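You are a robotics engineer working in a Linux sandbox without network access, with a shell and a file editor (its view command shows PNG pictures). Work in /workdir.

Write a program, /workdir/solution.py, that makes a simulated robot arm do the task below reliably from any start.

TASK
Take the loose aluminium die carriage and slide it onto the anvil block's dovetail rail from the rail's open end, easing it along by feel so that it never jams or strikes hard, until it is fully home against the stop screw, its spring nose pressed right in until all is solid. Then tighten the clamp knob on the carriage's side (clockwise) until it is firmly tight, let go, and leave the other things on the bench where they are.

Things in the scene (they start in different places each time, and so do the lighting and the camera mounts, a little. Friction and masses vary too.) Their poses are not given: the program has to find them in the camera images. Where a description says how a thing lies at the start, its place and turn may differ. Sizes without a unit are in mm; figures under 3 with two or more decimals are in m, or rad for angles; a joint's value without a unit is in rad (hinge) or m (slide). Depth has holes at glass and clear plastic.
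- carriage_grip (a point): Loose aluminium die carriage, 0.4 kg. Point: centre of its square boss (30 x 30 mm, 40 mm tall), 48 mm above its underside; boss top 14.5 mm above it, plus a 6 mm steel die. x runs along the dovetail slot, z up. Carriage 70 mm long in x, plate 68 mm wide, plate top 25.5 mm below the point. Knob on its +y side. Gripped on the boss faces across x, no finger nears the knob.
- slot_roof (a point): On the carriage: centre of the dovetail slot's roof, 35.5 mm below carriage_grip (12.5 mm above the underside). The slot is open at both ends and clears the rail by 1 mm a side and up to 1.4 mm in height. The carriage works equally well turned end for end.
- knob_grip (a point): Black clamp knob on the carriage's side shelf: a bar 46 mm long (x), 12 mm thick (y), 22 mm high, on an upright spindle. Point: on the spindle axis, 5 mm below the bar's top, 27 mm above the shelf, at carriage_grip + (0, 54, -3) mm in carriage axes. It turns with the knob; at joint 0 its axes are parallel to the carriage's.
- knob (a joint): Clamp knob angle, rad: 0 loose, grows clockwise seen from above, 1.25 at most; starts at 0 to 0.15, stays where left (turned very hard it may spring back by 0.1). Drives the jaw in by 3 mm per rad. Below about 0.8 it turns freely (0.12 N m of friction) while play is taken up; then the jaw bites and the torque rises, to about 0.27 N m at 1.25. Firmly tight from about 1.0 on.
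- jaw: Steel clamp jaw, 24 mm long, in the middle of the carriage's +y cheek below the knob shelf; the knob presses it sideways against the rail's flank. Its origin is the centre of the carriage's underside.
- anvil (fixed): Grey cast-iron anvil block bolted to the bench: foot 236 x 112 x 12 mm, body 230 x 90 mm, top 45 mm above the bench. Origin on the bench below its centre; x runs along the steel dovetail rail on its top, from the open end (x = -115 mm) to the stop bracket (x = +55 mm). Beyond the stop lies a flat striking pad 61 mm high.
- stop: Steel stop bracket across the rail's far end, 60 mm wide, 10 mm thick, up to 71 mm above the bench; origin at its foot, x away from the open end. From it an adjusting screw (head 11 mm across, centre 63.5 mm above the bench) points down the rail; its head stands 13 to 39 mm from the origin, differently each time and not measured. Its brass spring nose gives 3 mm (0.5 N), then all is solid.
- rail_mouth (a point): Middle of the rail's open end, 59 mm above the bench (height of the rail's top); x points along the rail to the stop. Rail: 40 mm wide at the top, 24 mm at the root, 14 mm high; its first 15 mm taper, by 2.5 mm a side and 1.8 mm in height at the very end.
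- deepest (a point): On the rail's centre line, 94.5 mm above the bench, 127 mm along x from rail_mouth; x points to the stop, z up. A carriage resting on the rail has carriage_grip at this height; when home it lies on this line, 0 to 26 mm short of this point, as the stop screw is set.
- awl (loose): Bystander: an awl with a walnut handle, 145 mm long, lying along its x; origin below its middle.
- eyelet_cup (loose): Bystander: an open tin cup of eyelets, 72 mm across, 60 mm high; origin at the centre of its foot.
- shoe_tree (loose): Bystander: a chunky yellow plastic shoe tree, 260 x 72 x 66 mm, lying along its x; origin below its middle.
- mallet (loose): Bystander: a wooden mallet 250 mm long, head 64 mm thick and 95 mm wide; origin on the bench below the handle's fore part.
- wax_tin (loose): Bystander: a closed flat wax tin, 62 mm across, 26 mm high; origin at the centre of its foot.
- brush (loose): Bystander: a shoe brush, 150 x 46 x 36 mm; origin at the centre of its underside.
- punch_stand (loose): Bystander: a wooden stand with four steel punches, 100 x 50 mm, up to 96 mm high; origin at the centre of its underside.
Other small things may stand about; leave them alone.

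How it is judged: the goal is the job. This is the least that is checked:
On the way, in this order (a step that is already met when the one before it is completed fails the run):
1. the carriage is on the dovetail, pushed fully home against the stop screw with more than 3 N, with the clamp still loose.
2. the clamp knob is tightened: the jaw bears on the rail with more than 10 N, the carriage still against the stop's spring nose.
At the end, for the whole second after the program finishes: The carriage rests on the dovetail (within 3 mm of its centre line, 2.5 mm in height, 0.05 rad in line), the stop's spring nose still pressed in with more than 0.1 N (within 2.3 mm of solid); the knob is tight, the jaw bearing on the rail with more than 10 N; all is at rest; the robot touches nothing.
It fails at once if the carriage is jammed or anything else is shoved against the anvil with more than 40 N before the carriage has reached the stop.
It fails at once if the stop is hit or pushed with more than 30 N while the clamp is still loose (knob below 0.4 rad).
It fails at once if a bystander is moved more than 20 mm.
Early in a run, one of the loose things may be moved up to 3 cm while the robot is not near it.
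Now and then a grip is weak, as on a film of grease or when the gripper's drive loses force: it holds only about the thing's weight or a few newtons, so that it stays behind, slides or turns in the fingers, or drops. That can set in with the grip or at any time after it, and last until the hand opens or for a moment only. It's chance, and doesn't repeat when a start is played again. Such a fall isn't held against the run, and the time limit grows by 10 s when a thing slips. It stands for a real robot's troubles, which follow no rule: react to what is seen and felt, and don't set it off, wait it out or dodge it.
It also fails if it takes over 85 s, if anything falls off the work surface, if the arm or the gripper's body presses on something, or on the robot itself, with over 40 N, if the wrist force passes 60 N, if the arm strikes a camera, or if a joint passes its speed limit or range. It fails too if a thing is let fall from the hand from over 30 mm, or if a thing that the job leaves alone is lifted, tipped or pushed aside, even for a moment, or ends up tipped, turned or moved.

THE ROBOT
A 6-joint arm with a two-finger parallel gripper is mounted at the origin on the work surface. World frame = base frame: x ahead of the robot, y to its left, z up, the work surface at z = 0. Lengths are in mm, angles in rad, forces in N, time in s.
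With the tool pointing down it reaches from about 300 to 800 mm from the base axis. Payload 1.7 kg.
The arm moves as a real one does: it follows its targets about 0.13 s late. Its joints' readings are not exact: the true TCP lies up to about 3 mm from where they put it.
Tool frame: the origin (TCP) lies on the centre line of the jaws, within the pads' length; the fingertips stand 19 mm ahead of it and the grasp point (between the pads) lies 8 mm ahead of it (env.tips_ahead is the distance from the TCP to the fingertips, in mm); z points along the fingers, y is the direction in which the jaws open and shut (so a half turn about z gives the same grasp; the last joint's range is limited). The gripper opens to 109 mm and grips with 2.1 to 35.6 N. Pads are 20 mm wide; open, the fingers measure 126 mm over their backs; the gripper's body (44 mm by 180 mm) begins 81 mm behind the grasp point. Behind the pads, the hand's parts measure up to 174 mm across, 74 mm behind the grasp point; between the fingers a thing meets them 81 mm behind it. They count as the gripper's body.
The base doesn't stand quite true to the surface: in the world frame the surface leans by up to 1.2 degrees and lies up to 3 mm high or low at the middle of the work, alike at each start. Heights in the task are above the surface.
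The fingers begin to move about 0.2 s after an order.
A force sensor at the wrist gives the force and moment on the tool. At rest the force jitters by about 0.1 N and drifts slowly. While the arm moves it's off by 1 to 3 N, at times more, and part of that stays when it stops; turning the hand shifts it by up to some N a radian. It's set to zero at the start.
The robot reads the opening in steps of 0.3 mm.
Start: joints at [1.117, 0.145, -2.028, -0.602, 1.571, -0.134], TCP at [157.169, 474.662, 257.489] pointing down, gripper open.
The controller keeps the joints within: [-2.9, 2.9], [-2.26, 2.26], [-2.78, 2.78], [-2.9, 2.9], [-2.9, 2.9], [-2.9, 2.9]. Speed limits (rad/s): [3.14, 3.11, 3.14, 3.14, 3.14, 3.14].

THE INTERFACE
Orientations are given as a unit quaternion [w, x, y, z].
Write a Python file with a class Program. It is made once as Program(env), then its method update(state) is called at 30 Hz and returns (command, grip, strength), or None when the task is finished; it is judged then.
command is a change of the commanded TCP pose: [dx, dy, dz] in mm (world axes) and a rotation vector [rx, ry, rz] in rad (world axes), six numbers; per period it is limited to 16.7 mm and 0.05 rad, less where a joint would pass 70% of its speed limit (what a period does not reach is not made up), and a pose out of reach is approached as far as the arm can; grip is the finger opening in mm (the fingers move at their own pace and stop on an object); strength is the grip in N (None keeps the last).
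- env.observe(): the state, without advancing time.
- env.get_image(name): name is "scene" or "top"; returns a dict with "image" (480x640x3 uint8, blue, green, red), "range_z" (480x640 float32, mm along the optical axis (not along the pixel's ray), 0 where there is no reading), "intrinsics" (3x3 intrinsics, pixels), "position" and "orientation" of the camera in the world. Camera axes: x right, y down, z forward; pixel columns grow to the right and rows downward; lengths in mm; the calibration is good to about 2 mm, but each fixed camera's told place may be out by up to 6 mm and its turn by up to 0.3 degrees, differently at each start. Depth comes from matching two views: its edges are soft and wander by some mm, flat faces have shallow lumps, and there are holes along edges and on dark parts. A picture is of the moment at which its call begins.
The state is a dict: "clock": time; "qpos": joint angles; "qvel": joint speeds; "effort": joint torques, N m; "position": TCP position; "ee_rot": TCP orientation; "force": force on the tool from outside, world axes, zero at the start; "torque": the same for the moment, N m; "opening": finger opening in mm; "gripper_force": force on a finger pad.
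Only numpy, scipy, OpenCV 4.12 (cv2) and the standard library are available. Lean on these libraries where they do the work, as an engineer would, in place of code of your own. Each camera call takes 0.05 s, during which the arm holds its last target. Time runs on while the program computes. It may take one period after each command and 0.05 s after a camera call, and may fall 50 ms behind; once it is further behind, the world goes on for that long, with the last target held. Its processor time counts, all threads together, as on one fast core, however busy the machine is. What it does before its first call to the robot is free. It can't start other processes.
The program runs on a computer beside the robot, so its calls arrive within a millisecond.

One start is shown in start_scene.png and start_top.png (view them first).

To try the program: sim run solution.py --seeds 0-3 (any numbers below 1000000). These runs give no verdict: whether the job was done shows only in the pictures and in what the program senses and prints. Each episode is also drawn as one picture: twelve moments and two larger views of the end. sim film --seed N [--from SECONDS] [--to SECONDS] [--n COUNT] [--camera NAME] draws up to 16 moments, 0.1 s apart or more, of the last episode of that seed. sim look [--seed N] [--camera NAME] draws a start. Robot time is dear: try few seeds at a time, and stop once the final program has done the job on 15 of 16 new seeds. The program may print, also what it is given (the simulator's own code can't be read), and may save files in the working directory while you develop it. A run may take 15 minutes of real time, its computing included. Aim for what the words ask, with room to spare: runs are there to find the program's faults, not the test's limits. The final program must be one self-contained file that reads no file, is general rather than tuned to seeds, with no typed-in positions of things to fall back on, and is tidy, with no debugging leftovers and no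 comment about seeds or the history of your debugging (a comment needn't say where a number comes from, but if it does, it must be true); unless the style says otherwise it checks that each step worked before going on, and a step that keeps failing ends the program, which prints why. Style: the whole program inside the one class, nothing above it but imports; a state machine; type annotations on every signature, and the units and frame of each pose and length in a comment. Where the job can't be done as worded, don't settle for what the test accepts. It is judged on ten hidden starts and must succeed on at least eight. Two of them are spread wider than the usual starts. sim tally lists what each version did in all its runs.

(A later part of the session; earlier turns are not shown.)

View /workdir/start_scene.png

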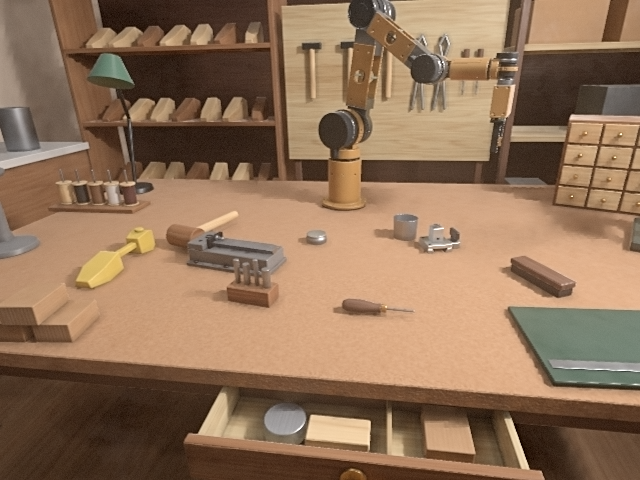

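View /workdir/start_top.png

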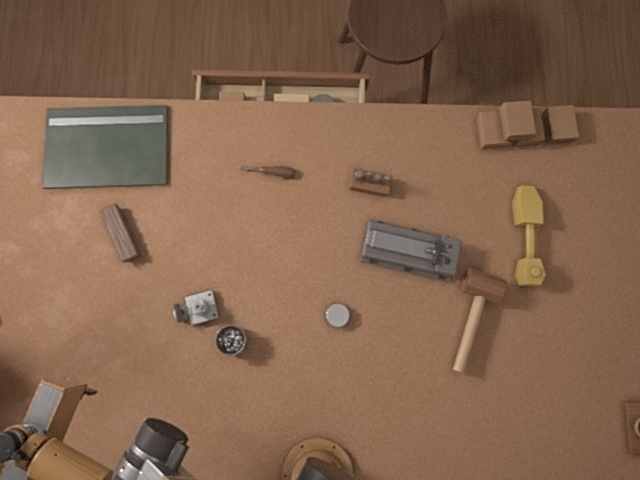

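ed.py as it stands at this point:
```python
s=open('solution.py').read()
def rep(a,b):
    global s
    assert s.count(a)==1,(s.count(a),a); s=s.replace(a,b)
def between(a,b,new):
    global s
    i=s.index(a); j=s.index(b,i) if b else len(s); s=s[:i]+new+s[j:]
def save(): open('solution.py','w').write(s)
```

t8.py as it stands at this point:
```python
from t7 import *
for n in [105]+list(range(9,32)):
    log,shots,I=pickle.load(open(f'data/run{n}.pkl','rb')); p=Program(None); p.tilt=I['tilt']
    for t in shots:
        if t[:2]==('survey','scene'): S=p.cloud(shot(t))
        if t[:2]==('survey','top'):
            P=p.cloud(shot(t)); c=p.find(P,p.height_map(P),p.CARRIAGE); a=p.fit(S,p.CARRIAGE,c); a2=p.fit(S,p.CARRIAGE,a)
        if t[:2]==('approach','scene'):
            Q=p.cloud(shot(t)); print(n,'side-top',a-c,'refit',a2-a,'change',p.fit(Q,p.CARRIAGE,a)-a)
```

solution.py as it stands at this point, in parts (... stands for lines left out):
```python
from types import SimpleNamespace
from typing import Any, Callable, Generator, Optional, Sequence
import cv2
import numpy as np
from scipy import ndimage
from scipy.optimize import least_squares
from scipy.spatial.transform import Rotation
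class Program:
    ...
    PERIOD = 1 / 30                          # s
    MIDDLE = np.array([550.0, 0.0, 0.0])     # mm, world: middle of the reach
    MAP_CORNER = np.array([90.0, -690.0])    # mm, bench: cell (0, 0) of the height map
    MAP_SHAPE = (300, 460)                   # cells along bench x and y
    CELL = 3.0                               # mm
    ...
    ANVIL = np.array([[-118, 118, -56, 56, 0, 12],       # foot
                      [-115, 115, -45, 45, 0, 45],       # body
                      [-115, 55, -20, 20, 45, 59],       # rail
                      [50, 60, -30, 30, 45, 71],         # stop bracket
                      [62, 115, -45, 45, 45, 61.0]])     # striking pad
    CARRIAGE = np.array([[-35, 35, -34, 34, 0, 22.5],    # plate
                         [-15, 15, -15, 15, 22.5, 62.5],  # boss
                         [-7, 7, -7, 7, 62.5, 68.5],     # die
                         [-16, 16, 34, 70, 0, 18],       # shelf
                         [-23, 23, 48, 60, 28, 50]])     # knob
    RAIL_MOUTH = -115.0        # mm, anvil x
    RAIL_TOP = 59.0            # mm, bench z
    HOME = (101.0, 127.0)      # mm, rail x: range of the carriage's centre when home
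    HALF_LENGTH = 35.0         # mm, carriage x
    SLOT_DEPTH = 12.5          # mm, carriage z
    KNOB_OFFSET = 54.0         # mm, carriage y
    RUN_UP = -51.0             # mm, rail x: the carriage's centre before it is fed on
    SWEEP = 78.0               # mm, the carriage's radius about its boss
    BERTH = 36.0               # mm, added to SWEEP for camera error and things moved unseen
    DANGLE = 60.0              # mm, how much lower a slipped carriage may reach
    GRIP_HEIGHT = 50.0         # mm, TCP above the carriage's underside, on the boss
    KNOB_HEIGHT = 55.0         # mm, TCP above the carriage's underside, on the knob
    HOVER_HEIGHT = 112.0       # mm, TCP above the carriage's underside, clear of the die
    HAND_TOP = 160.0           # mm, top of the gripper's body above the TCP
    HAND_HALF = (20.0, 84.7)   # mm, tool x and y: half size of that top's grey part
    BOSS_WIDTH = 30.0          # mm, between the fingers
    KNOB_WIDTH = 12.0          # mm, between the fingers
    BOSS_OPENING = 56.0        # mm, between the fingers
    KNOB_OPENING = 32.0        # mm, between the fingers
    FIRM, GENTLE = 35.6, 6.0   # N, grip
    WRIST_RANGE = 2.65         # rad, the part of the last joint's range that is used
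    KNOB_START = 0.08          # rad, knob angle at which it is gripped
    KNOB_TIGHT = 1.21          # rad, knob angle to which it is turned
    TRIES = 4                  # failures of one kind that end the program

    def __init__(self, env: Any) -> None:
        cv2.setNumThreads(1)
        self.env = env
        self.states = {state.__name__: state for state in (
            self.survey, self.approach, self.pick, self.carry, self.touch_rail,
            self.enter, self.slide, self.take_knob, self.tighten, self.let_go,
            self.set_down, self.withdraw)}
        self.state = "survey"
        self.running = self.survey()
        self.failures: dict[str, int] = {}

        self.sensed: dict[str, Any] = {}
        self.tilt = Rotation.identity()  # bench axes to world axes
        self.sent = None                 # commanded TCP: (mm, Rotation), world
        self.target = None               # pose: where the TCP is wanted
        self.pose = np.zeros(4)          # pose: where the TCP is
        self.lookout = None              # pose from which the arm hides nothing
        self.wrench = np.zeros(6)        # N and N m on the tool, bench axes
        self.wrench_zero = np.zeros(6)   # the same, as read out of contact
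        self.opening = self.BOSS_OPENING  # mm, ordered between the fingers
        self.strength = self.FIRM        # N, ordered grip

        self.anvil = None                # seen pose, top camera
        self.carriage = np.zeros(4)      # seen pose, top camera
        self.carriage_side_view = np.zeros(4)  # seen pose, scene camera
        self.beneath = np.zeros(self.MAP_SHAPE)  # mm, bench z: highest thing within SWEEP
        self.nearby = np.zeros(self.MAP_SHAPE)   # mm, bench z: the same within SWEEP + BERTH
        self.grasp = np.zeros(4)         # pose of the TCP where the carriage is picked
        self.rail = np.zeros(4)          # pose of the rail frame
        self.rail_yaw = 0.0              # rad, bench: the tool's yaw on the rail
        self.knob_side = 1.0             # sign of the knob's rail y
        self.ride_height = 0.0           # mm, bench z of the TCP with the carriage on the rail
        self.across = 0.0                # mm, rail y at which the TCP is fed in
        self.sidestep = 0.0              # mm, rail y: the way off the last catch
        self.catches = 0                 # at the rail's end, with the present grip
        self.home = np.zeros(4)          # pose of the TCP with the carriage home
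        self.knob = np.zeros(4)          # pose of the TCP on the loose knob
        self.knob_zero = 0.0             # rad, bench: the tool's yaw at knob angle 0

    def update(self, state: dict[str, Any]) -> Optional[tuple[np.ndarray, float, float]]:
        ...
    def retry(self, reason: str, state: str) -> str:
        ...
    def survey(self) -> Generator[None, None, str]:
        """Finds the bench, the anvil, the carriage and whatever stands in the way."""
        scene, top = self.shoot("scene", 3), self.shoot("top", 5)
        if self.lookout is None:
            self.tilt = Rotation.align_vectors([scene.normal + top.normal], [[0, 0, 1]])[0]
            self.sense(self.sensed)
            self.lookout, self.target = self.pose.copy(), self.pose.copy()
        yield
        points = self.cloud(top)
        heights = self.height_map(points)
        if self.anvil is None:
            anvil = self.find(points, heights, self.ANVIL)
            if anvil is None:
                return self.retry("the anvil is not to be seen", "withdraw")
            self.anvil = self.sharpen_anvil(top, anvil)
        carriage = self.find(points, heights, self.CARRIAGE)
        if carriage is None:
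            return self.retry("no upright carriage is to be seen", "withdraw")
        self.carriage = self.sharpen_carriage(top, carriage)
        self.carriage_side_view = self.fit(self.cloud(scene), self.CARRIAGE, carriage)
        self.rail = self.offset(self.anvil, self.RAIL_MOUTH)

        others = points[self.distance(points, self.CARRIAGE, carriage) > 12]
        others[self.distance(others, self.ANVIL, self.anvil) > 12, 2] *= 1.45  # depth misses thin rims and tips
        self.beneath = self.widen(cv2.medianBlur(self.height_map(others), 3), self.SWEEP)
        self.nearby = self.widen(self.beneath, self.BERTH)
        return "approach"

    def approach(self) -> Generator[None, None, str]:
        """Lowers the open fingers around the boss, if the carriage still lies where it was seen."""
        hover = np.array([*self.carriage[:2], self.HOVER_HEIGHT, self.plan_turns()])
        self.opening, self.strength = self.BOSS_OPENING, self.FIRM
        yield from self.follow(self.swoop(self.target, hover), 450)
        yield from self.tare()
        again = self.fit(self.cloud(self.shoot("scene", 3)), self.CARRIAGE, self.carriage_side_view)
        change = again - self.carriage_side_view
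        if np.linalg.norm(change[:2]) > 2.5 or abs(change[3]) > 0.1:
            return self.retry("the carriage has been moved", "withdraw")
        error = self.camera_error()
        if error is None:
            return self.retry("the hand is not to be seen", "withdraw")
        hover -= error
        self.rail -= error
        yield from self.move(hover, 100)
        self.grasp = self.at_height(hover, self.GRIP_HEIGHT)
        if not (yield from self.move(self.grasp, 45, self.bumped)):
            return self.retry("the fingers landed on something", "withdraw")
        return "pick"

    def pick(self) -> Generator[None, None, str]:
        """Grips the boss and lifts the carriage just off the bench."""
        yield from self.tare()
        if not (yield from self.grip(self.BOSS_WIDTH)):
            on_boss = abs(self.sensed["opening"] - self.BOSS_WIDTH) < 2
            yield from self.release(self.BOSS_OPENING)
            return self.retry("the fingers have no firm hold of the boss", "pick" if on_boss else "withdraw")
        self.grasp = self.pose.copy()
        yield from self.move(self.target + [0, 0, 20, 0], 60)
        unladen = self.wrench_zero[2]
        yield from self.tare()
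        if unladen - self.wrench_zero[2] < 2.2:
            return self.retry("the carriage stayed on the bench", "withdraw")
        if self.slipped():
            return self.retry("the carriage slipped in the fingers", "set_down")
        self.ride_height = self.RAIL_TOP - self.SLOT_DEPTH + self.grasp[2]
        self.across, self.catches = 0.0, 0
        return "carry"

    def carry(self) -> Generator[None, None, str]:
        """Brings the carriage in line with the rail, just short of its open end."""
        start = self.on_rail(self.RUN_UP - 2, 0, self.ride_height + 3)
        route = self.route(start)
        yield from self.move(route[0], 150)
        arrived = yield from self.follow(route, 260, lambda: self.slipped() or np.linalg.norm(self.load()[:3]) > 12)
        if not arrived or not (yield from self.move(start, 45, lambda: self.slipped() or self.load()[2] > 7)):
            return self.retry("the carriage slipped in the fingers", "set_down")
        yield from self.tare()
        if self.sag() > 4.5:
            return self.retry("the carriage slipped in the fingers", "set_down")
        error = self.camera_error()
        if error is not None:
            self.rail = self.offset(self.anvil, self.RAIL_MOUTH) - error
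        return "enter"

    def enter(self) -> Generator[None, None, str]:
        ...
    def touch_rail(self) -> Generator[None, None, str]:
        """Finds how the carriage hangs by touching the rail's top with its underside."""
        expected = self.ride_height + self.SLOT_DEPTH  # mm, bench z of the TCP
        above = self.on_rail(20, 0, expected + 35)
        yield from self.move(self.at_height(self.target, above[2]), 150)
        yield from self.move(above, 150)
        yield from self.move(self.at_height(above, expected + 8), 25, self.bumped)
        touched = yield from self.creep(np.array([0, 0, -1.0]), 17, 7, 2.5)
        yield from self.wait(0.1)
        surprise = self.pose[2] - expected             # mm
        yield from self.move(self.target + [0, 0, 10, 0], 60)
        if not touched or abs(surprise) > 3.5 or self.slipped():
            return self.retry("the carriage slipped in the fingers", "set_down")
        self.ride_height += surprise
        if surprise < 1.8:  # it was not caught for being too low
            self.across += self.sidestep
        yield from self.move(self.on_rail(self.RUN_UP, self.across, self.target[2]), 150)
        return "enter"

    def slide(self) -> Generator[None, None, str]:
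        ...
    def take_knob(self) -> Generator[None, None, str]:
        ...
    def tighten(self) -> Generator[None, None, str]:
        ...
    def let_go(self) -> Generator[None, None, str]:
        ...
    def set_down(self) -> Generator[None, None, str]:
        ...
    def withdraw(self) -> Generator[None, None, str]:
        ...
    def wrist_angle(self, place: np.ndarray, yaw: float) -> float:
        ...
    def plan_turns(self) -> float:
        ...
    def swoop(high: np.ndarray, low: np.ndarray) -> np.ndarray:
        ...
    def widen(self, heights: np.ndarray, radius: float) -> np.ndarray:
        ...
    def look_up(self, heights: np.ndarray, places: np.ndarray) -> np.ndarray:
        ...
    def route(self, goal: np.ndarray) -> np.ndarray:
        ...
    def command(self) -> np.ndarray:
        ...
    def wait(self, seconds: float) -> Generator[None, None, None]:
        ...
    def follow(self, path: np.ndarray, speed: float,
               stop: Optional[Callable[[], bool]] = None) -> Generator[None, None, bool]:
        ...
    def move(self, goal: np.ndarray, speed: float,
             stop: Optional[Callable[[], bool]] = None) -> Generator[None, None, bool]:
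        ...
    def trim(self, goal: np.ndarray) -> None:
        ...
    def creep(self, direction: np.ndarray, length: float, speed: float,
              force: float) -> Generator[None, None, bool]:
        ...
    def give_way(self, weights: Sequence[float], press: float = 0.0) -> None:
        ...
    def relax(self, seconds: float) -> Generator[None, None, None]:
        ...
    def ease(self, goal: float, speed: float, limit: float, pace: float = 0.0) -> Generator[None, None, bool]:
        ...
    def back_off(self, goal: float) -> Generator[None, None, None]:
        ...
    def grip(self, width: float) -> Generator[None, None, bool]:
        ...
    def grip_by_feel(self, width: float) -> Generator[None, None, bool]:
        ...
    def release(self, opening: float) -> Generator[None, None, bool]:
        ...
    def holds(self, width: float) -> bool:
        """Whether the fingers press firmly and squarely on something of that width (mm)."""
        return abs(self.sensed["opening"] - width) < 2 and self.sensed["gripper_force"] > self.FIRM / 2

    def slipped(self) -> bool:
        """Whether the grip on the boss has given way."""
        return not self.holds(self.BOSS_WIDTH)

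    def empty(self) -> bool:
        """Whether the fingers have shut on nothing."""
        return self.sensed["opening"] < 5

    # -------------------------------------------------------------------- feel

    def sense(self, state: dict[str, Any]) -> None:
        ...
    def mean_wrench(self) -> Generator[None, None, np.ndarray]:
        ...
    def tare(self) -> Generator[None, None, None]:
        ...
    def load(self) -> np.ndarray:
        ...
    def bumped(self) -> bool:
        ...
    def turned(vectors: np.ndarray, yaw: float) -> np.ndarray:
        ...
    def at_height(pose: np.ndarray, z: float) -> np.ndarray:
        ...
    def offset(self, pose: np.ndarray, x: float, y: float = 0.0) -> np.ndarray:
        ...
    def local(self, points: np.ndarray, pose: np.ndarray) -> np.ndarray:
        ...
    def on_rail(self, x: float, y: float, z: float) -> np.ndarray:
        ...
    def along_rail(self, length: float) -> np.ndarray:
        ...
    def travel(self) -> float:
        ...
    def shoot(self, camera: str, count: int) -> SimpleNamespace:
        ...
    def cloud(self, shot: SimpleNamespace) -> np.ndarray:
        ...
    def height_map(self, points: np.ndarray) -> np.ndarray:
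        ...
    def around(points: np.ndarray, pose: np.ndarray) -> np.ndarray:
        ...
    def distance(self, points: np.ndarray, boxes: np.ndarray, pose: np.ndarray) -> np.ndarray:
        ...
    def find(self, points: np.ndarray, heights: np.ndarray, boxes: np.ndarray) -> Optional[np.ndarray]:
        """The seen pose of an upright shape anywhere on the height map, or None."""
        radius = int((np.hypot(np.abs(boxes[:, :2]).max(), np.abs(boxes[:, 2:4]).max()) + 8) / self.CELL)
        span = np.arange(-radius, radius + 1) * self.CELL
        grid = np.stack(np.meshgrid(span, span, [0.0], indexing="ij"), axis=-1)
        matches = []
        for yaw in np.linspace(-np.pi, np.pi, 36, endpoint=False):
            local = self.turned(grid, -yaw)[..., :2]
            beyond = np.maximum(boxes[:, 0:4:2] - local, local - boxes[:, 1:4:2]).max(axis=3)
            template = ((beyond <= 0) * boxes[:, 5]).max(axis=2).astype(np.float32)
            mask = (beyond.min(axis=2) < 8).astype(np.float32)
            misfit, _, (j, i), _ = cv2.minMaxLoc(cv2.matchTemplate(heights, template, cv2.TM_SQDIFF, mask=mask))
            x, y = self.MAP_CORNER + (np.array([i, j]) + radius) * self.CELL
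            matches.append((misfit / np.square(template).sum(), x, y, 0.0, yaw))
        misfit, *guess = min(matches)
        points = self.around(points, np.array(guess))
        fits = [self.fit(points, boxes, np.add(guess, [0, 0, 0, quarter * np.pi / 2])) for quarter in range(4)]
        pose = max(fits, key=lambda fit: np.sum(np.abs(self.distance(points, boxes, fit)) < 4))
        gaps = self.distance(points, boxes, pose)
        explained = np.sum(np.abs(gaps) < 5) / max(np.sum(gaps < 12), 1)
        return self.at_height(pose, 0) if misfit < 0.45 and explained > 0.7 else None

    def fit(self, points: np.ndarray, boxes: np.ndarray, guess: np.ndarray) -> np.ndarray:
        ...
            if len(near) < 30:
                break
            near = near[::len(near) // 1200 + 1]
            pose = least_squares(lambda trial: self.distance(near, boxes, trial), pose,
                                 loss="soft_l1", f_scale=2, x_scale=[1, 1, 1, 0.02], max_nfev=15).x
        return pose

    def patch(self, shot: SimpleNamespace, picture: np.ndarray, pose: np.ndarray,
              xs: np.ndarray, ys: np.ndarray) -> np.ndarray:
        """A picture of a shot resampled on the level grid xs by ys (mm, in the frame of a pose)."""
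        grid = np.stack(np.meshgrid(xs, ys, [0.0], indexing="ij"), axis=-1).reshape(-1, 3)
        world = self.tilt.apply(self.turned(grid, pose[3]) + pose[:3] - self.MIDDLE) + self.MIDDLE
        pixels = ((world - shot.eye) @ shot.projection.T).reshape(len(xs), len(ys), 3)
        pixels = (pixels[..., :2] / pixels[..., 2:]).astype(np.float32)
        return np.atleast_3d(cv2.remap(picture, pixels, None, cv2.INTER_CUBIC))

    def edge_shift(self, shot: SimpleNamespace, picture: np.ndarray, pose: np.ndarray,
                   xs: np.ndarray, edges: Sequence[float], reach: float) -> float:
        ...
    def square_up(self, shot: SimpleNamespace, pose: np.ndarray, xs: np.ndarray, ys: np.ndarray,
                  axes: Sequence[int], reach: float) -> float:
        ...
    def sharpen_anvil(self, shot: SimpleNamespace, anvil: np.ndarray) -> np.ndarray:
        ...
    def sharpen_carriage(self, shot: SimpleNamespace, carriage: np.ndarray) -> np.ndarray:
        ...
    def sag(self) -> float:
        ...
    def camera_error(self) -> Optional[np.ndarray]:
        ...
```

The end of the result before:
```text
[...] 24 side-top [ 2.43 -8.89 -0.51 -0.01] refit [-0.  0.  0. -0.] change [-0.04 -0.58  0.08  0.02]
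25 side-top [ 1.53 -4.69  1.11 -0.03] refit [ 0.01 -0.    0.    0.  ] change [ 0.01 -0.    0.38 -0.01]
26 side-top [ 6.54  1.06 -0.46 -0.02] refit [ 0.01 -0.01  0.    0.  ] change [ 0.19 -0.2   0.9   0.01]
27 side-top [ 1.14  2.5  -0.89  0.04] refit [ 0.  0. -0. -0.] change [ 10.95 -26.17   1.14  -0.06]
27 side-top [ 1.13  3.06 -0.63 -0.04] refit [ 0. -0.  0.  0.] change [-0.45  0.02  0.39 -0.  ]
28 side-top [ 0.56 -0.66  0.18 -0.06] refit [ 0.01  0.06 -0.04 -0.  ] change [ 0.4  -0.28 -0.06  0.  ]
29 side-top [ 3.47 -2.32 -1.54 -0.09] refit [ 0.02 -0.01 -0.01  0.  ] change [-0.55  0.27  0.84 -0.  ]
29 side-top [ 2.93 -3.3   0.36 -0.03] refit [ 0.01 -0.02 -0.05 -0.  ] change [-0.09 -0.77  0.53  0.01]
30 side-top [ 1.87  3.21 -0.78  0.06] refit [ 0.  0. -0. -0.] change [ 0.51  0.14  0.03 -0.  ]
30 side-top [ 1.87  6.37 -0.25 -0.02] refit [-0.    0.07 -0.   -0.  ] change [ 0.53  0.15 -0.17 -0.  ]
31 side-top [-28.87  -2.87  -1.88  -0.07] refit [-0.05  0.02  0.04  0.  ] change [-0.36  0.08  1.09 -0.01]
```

```bash
cd /workdir; cat > e6.py <<'E'
from ed import *
between("    def fit(","    def patch(",'''    def fit(self, points: np.ndarray, boxes: np.ndarray, guess: np.ndarray, turn: bool = False) -> np.ndarray:
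        """The pose near a guess at which a shape best fits points (mm, bench); its yaw is kept unless turn."""
        points = self.around(points, guess)
        pose, free = guess.copy(), 4 if turn else 3
        for band in (16, 6):  # mm
            near = points[self.distance(points, boxes, pose) < band]
            if len(near) < 30:
                break
            near = near[::len(near) // 1200 + 1]
            pose[:free] = least_squares(lambda trial: self.distance(near, boxes, np.r_[trial, pose[free:]]),
                                        pose[:free], loss="soft_l1", f_scale=2,
                                        x_scale=[1, 1, 1, 0.02][:free], max_nfev=15).x
        return pose

''')
rep('''        fits = [self.fit(points, boxes, np.add(guess, [0, 0, 0, quarter * np.pi / 2])) for quarter in range(4)]
''','''        fits = [self.fit(points, boxes, np.add(guess, [0, 0, 0, quarter * np.pi / 2]), turn=True)
                for quarter in range(4)]
''')
rep('''        self.carriage = self.sharpen_carriage(top, carriage)
        self.carriage_side_view = self.fit(self.cloud(scene), self.CARRIAGE, carriage)
''','''        carriage = self.sharpen_carriage(top, carriage)
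        self.confirmed = np.linalg.norm((carriage - self.carriage)[:2]) < 2
        self.carriage = carriage
        side = self.cloud(scene)  # fitted twice, as the cameras may disagree widely
        self.carriage_side_view = self.fit(side, self.CARRIAGE, self.fit(side, self.CARRIAGE, carriage))
''')
rep('''        self.carriage_side_view = np.zeros(4) ''','''        self.confirmed = False           # whether the last two surveys agree on that pose
        self.carriage_side_view = np.zeros(4) ''')
rep('''        change = again - self.carriage_side_view
        if np.linalg.norm(change[:2]) > 2.5 or abs(change[3]) > 0.1:
''','''        shift = np.linalg.norm((again - self.carriage_side_view)[:2])  # mm
        if shift > (10 if self.confirmed else 3):
''')
rep("self.sag() > 4.5:","self.sag() > self.leeway() + 1:")
rep("abs(surprise) > 3.5","surprise > self.leeway()")
rep('''    def empty(''','''    def leeway(self) -> float:
        """How low (mm) the carriage may seem to hang; more after each slip, lest a misreading recur."""
        return 3.5 + 2 * self.failures.get(self.SLIP, 0)

    def empty(''')
import ed; ed.s=ed.s.replace('"the carriage slipped in the fingers"','self.SLIP')
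rep('''that end the program

''','''that end the program
    SLIP = "the carriage slipped in the fingers"

''')
save()
E
python3 e6.py; sed -i 's/c=p.find(P,p.height_map(P),p.CARRIAGE); a=p.fit(S,p.CARRIAGE,c)/c=p.sharpen_carriage(shot(t),p.find(P,p.height_map(P),p.CARRIAGE)); a=p.fit(S,p.CARRIAGE,p.fit(S,p.CARRIAGE,c))/' t8.py; cat >> t8.py <<'E'
            g=t[2].copy(); g[2]=50.6
        if t[:2]==('carry','scene'):
            p.carriage_side_view=a; p.grasp=g; p.pose=t[2]; p.shoot=lambda *x:shot(t); print('      sag %.1f'%p.sag())
E
python3 t8.py | sed 's/side-top.*refit/refit/' | paste - - 
```

```text
105 refit [ 0.02 -0.53  0.09  0.  ] change [-16.45  24.08   0.72   0.  ]	105 refit [-0.61 -0.41  0.11  0.  ] change [-10.64  -3.3    0.02   0.  ]
105 refit [-0.07 -0.05  0.01  0.  ] change [-0.13  0.39 -0.52  0.  ]	105 refit [-3.87 -0.87 -0.06  0.  ] change [-26.61   3.39   2.07   0.  ]
9 refit [-0. -0.  0.  0.] change [18.5   7.54 -0.3   0.  ]	9 refit [ 0. -0. -0.  0.] change [0.18 0.45 0.16 0.  ]
10 refit [ 0.  0. -0.  0.] change [-0.1   0.52  0.15  0.  ]	11 refit [0. 0. 0. 0.] change [-0.01 -0.11  0.23  0.  ]
12 refit [-0. -0.  0.  0.] change [-13.45   7.53  -1.2    0.  ]	12 refit [-0. -0. -0.  0.] change [-0.08 -0.26 -0.2   0.  ]
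13 refit [ 0.  0. -0.  0.] change [ -8.2  -25.7    0.35   0.  ]	13 refit [ 0. -0. -0.  0.] change [ 0.09  0.17 -0.1   0.  ]
13 refit [ 0. -0. -0.  0.] change [-0.81  0.76 -0.13  0.  ]	14 refit [-0.  0.  0.  0.] change [-0.04 -0.1   0.22  0.  ]
      sag -0.1	15 refit [-0. -0.  0.  0.] change [-0.01  0.02  0.16  0.  ]
      sag 0.8	16 refit [ 0. -0.  0.  0.] change [ -7.37 -16.79  -0.66   0.  ]
16 refit [ 0.03 -0.1   0.05  0.  ] change [ 0.82 -0.04  0.51  0.  ]	      sag 2.0
17 refit [0. 0. 0. 0.] change [0.29 0.33 0.24 0.  ]	      sag 1.7
18 refit [-0. -0. -0.  0.] change [ 4.05 29.67 -0.2   0.  ]	18 refit [-0. -0.  0.  0.] change [ 0.11  0.12 -0.32  0.  ]
      sag -0.6	19 refit [-0.  0.  0.  0.] change [-0.12  0.47  0.83  0.  ]
      sag -0.8	20 refit [ 0. -0. -0.  0.] change [ -1.08 -23.97   1.27   0.  ]
20 refit [-0. -0. -0.  0.] change [ 0.45 -0.25  0.2   0.  ]	      sag 1.4
21 refit [ 0.  0. -0.  0.] change [ 0.27  0.17 -0.08  0.  ]	      sag 0.4
22 refit [ 0. -0. -0.  0.] change [-0.63 -0.07  0.7   0.  ]	      sag -0.0
23 refit [-0. -0.  0.  0.] change [ 11.73 -21.01   1.35   0.  ]	23 refit [ 0.  0. -0.  0.] change [ 0.48 -0.03 -0.5   0.  ]
      sag -1.2	24 refit [-0.  0.  0.  0.] change [-10.57 -28.45   0.1    0.  ]
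24 refit [ 0. -0.  0.  0.] change [-0.03 -0.53  0.04  0.  ]	      sag -0.8
25 refit [ 0.  0. -0.  0.] change [-0.08  0.05  0.4   0.  ]	      sag 0.5
26 refit [-0. -0.  0.  0.] change [ 0.09 -0.14  0.97  0.  ]	      sag 3.4
27 refit [0. 0. 0. 0.] change [ 11.05 -25.54   1.01   0.  ]	27 refit [ 0. -0.  0.  0.] change [-0.37  0.27  0.37  0.  ]
      sag -0.2	28 refit [ 0. -0. -0.  0.] change [ 0.42 -0.16  0.05  0.  ]
      sag 2.2	29 refit [ 0. -0.  0.  0.] change [-0.67  0.33  1.02  0.  ]
29 refit [-0. -0. -0.  0.] change [-0.09 -0.73  0.77  0.  ]	      sag 1.2
30 refit [0. 0. 0. 0.] change [0.44 0.06 0.08 0.  ]	      sag 0.3
30 refit [ 0. -0. -0.  0.] change [ 0.49  0.13 -0.17  0.  ]	      sag 0.8
31 refit [ 0.  0. -0.  0.] change [-0.25  0.1   1.01  0.  ]	      sag -1.1
```

```bash
cd /workdir; cat > e7.py <<'E'
from ed import *
between("        side = self.cloud(scene)","        self.rail = self.offset(self.anvil, self.RAIL_MOUTH)\n\n",'''        self.carriage_side_view = self.find_again(self.cloud(scene), carriage)
''')
rep('''    def fit(''','''    def find_again(self, points: np.ndarray, carriage: np.ndarray) -> np.ndarray:
        """The carriage's seen pose among another camera's points (mm, bench), which may lie some cm off."""
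        sample = self.around(points, carriage)[::4]
        guesses = [carriage + [x, y, 0, 0] for x in range(-66, 67, 6) for y in range(-30, 31, 6)]
        best = max(guesses, key=lambda guess: self.support(sample, self.CARRIAGE, guess))
        return self.fit(points, self.CARRIAGE, best)

    def fit(''')
rep("np.sum(np.abs(self.distance(points, boxes, fit)) < 4))","self.support(points, boxes, fit))")
rep('''    def find(''','''    def support(self, points: np.ndarray, boxes: np.ndarray, pose: np.ndarray) -> int:
        """How many of the points (mm, bench) lie on the surface of a shape at a pose."""
        return np.count_nonzero(np.abs(self.distance(points, boxes, pose)) < 4)

    def find(''')
save()
E
python3 e7.py; sed -i 's/a=p.fit(S,p.CARRIAGE,p.fit(S,p.CARRIAGE,c))/a=p.find_again(S,c)/' t8.py; python3 t8.py | grep -v sag | sed 's/ 0\.  \]/]/g'
```

```text
105 side-top [-32.24 -10.32  -0.19  ] refit [ 0.  0. -0.  0.] change [11.11 24.48 -0.58 ]
105 side-top [-32.55 -10.28  -0.1   ] refit [ 0.  0. -0.  0.] change [-0.1   1.68 -0.37 ]
105 side-top [-33.13  -9.8   -0.33  ] refit [-0.01  0.01  0.02 ] change [ 0.81 -0.03  0.01 ]
105 side-top [-31.85 -10.7   -0.7   ] refit [-0. -0.  0.  0.] change [-0.79  1.91  0.98 ]
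9 side-top [-15.37   0.61  -0.77  ] refit [0. 0. 0. 0.] change [18.5   7.54 -0.3  ]
9 side-top [-15.74   0.35  -0.8   ] refit [-0. -0. -0.  0.] change [0.18 0.45 0.16]
10 side-top [-2.59  5.16 -0.05 ] refit [-0.04  0.02  0.02 ] change [-0.14  0.55  0.17 ]
11 side-top [-2.65 -0.67 -0.13 ] refit [ 0.  0. -0.  0.] change [-0.01 -0.11  0.23 ]
12 side-top [ 6.93 -2.05  1.15 ] refit [-0.  0.  0.  0.] change [-13.45   7.53  -1.2   ]
12 side-top [ 6.68 -2.95  0.15 ] refit [-0. -0. -0.  0.] change [-0.08 -0.26 -0.2  ]
13 side-top [-9.11 -2.22 -1.42 ] refit [ 0.  0. -0.  0.] change [ -8.2  -25.7    0.35  ]
13 side-top [-10.91  -1.28  -1.74  ] refit [-0.  0.  0.  0.] change [ 0.09  0.17 -0.1  ]
13 side-top [-10.25  -2.29  -2.1   ] refit [ 0.01 -0.01  0.   ] change [-0.8   0.75 -0.13 ]
14 side-top [-2.66 -4.1  -0.52 ] refit [-0. -0. -0.  0.] change [-0.04 -0.1   0.22 ]
15 side-top [ 0.48 -3.09 -1.24 ] refit [-0. -0. -0.  0.] change [-0.01  0.02  0.16 ]
16 side-top [ 8.55 10.82  1.01 ] refit [0. 0. 0. 0.] change [ -7.37 -16.79  -0.66  ]
16 side-top [ 7.17 12.3   1.12 ] refit [ 0.05 -0.1   0.05 ] change [ 0.83 -0.05  0.51 ]
17 side-top [ 7.85 -5.16  0.26 ] refit [-0. -0. -0.  0.] change [0.29 0.33 0.24]
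18 side-top [6.86 1.25 0.03] refit [ 0.  0. -0.  0.] change [ 4.05 29.67 -0.2  ]
18 side-top [ 7.82  1.44 -0.37 ] refit [ 0. -0. -0.  0.] change [ 0.11  0.12 -0.32 ]
19 side-top [-17.63  -0.98  -1.09  ] refit [-0. -0. -0.  0.] change [-0.12  0.47  0.83 ]
20 side-top [-2.09  4.2  -0.72 ] refit [-0.04 -0.01  0.01 ] change [ -1.11 -23.98   1.28  ]
20 side-top [-2.75  3.46  0.48 ] refit [ 0. -0.  0.  0.] change [ 0.45 -0.25  0.2  ]
21 side-top [-17.56  -4.65  -0.26  ] refit [-0. -0. -0.  0.] change [ 0.27  0.17 -0.08 ]
22 side-top [-9.53  5.97 -1.03 ] refit [ 0.  0. -0.  0.] change [-0.63 -0.07  0.7  ]
23 side-top [-9.94  8.76 -2.16 ] refit [-0. -0.  0.  0.] change [ 11.73 -21.01   1.35  ]
23 side-top [-9.26  8.66 -0.97 ] refit [-0. -0. -0.  0.] change [ 0.48 -0.03 -0.5  ]
24 side-top [ 4.36 -4.58 -0.25 ] refit [-0.    0.01 -0.   ] change [-10.58 -28.43   0.09  ]
24 side-top [ 3.71 -4.42 -0.5  ] refit [-0.01 -0.   -0.   ] change [-0.04 -0.54  0.04 ]
25 side-top [ 3.71 -0.48  1.08 ] refit [-0. -0. -0.  0.] change [-0.08  0.05  0.4  ]
26 side-top [ 6.68  2.25 -0.47 ] refit [ 0. -0. -0.  0.] change [ 0.09 -0.14  0.97 ]
27 side-top [ 1.04  6.77 -0.88 ] refit [ 0.  0. -0.  0.] change [ 11.05 -25.54   1.01  ]
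27 side-top [ 1.25  5.58 -0.72 ] refit [ 0.01 -0.03 -0.   ] change [-0.37  0.24  0.37 ]
28 side-top [0.33 1.79 0.11] refit [-0. -0.  0.  0.] change [ 0.42 -0.16  0.05 ]
29 side-top [ 6.31 -1.1  -1.76 ] refit [-0.  0.  0.  0.] change [-0.67  0.33  1.02 ]
29 side-top [ 5.26 -3.06  0.14 ] refit [-0.04  0.13 -0.02 ] change [-0.13 -0.6   0.75 ]
30 side-top [ 3.49  5.75 -0.8  ] refit [-0.02  0.01  0.01 ] change [0.42 0.07 0.08]
30 side-top [ 2.94  6.4  -0.23 ] refit [-0.01 -0.    0.   ] change [ 0.48  0.12 -0.17 ]
31 side-top [-25.6    0.36  -1.78  ] refit [-0. -0.  0.  0.] change [-0.25  0.1   1.01 ]
```

```bash
cd /workdir; sim run solution.py --seeds 105,200-215 > final.log; grep -v -e printed final.log | sed 's/peaks (.*limit)://'; sim tally
```

```text
seed 105: ran (45.81 s, 1.72 s of it while the program computed)
   {'wrist_N': 12.26, 'joint_speed': 0.42}
    Trying again at 3.9 s: the carriage has been moved.
    Carriage home, 118 mm along the rail, with 11 N.
    Knob tightened to 1.21 rad with 0.24 N m.
seed 200: ran (38.01 s, 1.01 s of it while the program computed)
   {'wrist_N': 11.97, 'joint_speed': 0.42}
    Carriage home, 113 mm along the rail, with 11 N.
    Knob tightened to 1.21 rad with 0.24 N m.
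seed 201: ran (39.33 s, 1.12 s of it while the program computed)
   {'wrist_N': 17.03, 'joint_speed': 0.42}
    Carriage home, 105 mm along the rail, with 11 N.
    Knob tightened to 1.21 rad with 0.24 N m.
seed 202: ran (42.02 s, 1.15 s of it while the program computed)
   {'wrist_N': 19.96, 'joint_speed': 0.43}
    Trying again at 7.8 s: the fingers have no firm hold of the boss.
    Trying again at 9.4 s: the fingers have no firm hold of the boss.
    Carriage home, 108 mm along the rail, with 11 N.
    Knob tightened to 1.21 rad with 0.26 N m.
seed 203: ran (46.79 s, 1.77 s of it while the program computed)
   {'wrist_N': 15.09, 'joint_speed': 0.41}
    Trying again at 3.8 s: the carriage has been moved.
    Carriage home, 121 mm along the rail, with 11 N.
    Knob tightened to 1.20 rad with 0.28 N m.
seed 204: ran (38.01 s, 1.07 s of it while the program computed)
   {'wrist_N': 17.33, 'joint_speed': 0.42}
    Carriage home, 110 mm along the rail, with 11 N.
    Knob tightened to 1.20 rad with 0.26 N m.
seed 205: ran (75.78 s, 2.62 s of it while the program computed)
   {'wrist_N': 16.31, 'joint_speed': 0.41}
    Trying again at 3.8 s: the carriage has been moved.
    Trying again at 14.3 s: the carriage stayed on the bench.
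    Trying again at 28.6 s: the carriage slipped in the fingers.
    Carriage home, 115 mm along the rail, with 11 N.
    Knob tightened to 1.21 rad with 0.27 N m.
seed 206: ran (46.73 s, 1.58 s of it while the program computed)
   {'wrist_N': 11.88, 'joint_speed': 0.46}
    Trying again at 4.6 s: the carriage has been moved.
    Carriage home, 122 mm along the rail, with 11 N.
    Knob tightened to 1.20 rad with 0.28 N m.
seed 207: ran (44.05 s, 1.63 s of it while the program computed)
   {'wrist_N': 17.86, 'joint_speed': 0.42}
    Trying again at 4.0 s: the carriage has been moved.
    Carriage home, 109 mm along the rail, with 11 N.
    Knob tightened to 1.20 rad with 0.26 N m.
seed 208: ran (40.98 s, 1.15 s of it while the program computed)
   {'wrist_N': 15.14, 'joint_speed': 0.41}
    Carriage home, 122 mm along the rail, with 11 N.
    Knob tightened to 1.21 rad with 0.25 N m.
seed 209: ran (67.2 s, 1.8 s of it while the program computed)
   {'wrist_N': 12.98, 'joint_speed': 0.41}
    Trying again at 20.7 s: the carriage slipped in the fingers.
    Carriage home, 108 mm along the rail, with 11 N.
    Knob tightened to 1.21 rad with 0.24 N m.
seed 210: ran (37.88 s, 1.27 s of it while the program computed)
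   {'wrist_N': 16.29, 'joint_speed': 0.43}
    Carriage home, 104 mm along the rail, with 11 N.
    Knob tightened to 1.21 rad with 0.27 N m.
seed 211: ran (40.6 s, 1.13 s of it while the program computed)
   {'wrist_N': 12.02, 'joint_speed': 0.4}
    Carriage home, 115 mm along the rail, with 11 N.
    Knob tightened to 1.20 rad with 0.25 N m.
seed 212: ran (38.92 s, 1.15 s of it while the program computed)
   {'wrist_N': 12.62, 'joint_speed': 0.4}
    Carriage home, 115 mm along the rail, with 12 N.
    Knob tightened to 1.21 rad with 0.26 N m.
seed 213: ran (39.78 s, 1.05 s of it while the program computed)
   {'wrist_N': 11.74, 'joint_speed': 0.42}
    Carriage home, 117 mm along the rail, with 11 N.
    Knob tightened to 1.21 rad with 0.24 N m.
seed 214: ran (76.03 s, 3.04 s of it while the program computed)
   {'wrist_N': 9.24, 'joint_speed': 0.46}
    Trying again at 4.2 s: the carriage has been moved.
    Trying again at 17.3 s: the carriage slipped in the fingers.
    Trying again at 36.7 s: the carriage slipped in the fingers.
    Trying again at 55.7 s: the carriage slipped in the fingers.
    Giving up: the carriage slipped in the fingers (4 times).
seed 215: ran (45.19 s, 1.81 s of it while the program computed)
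   {'wrist_N': 12.04, 'joint_speed': 0.43}
    Trying again at 3.8 s: the carriage has been moved.
    Carriage home, 118 mm along the rail, with 11 N.
    Knob tightened to 1.21 rad with 0.25 N m.
seed 105 drawn, picture: /workdir/pics/film_70_105.png
seed 200 drawn, picture: /workdir/pics/film_70_200.png
seed 201 drawn, picture: /workdir/pics/film_70_201.png
seed 202 drawn, picture: /workdir/pics/film_70_202.png
seed 203 drawn, picture: /workdir/pics/film_70_203.png
seed 204 drawn, picture: /workdir/pics/film_70_204.png
seed 205 drawn, picture: /workdir/pics/film_70_205.png
seed 206 drawn, picture: /workdir/pics/film_70_206.png
seed 207 drawn, picture: /workdir/pics/film_70_207.png
seed 208 drawn, picture: /workdir/pics/film_70_208.png
seed 209 drawn, picture: /workdir/pics/film_70_209.png
seed 210 drawn, picture: /workdir/pics/film_70_210.png
seed 211 drawn, picture: /workdir/pics/film_70_211.png
seed 212 drawn, picture: /workdir/pics/film_70_212.png
seed 213 drawn, picture: /workdir/pics/film_70_213.png
seed 214 drawn, picture: /workdir/pics/film_70_214.png
seed 215 drawn, picture: /workdir/pics/film_70_215.png
17 run
versions 1-1: 8 runs
version 2, exp1.py: 2 runs, on seeds 1-2; peak wrist force 6 N, highest fall 0 mm, largest shift of a thing to be left alone 0 mm
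version 3, dev.py: 3 runs, on seeds 0-2; peak wrist force 17 N, highest fall 0 mm, largest shift of a thing to be left alone 0 mm
version 4, dev.py: 6 runs, on seeds 3-8; peak wrist force 18 N, highest fall 0 mm, largest shift of a thing to be left alone 6 mm
version 5, dev.py: 6 runs, on seeds 9-14; peak wrist force 16 N, highest fall 0 mm, largest shift of a thing to be left alone 0 mm
version 6, dev.py: 8 runs, on seeds 14-21; peak wrist force 13 N, highest fall 0 mm, largest shift of a thing to be left alone 0 mm
version 7, dev.py: 8 runs, on seeds 17,22-28; peak wrist force 22 N, highest fall 0 mm, largest shift of a thing to be left alone 0 mm
version 8, inj_29.py: 1 runs, on seeds 29; peak wrist force 12 N, highest fall 0 mm, largest shift of a thing to be left alone 0 mm
version 9, inj_30.py: 1 runs, on seeds 30; peak wrist force 12 N, highest fall 8 mm, largest shift of a thing to be left alone 0 mm
version 10, inj_31.py: 1 runs, on seeds 31; peak wrist force 25 N, highest fall 0 mm, largest shift of a thing to be left alone 0 mm
version 11, solution.py: 8 runs, on seeds 100-107; peak wrist force 23 N, highest fall 0 mm, largest shift of a thing to be left alone 0 mm
version 12, dev.py: 1 runs, on seeds 105; peak wrist force 1 N, highest fall 0 mm, largest shift of a thing to be left alone 0 mm
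version 13, solution.py as it stands: 17 runs, on seeds 105,200-215; peak wrist force 20 N, highest fall 0 mm, largest shift of a thing to be left alone 0 mm
```

View /workdir/pics/film_70_214.png

View /workdir/pics/film_70_205.png

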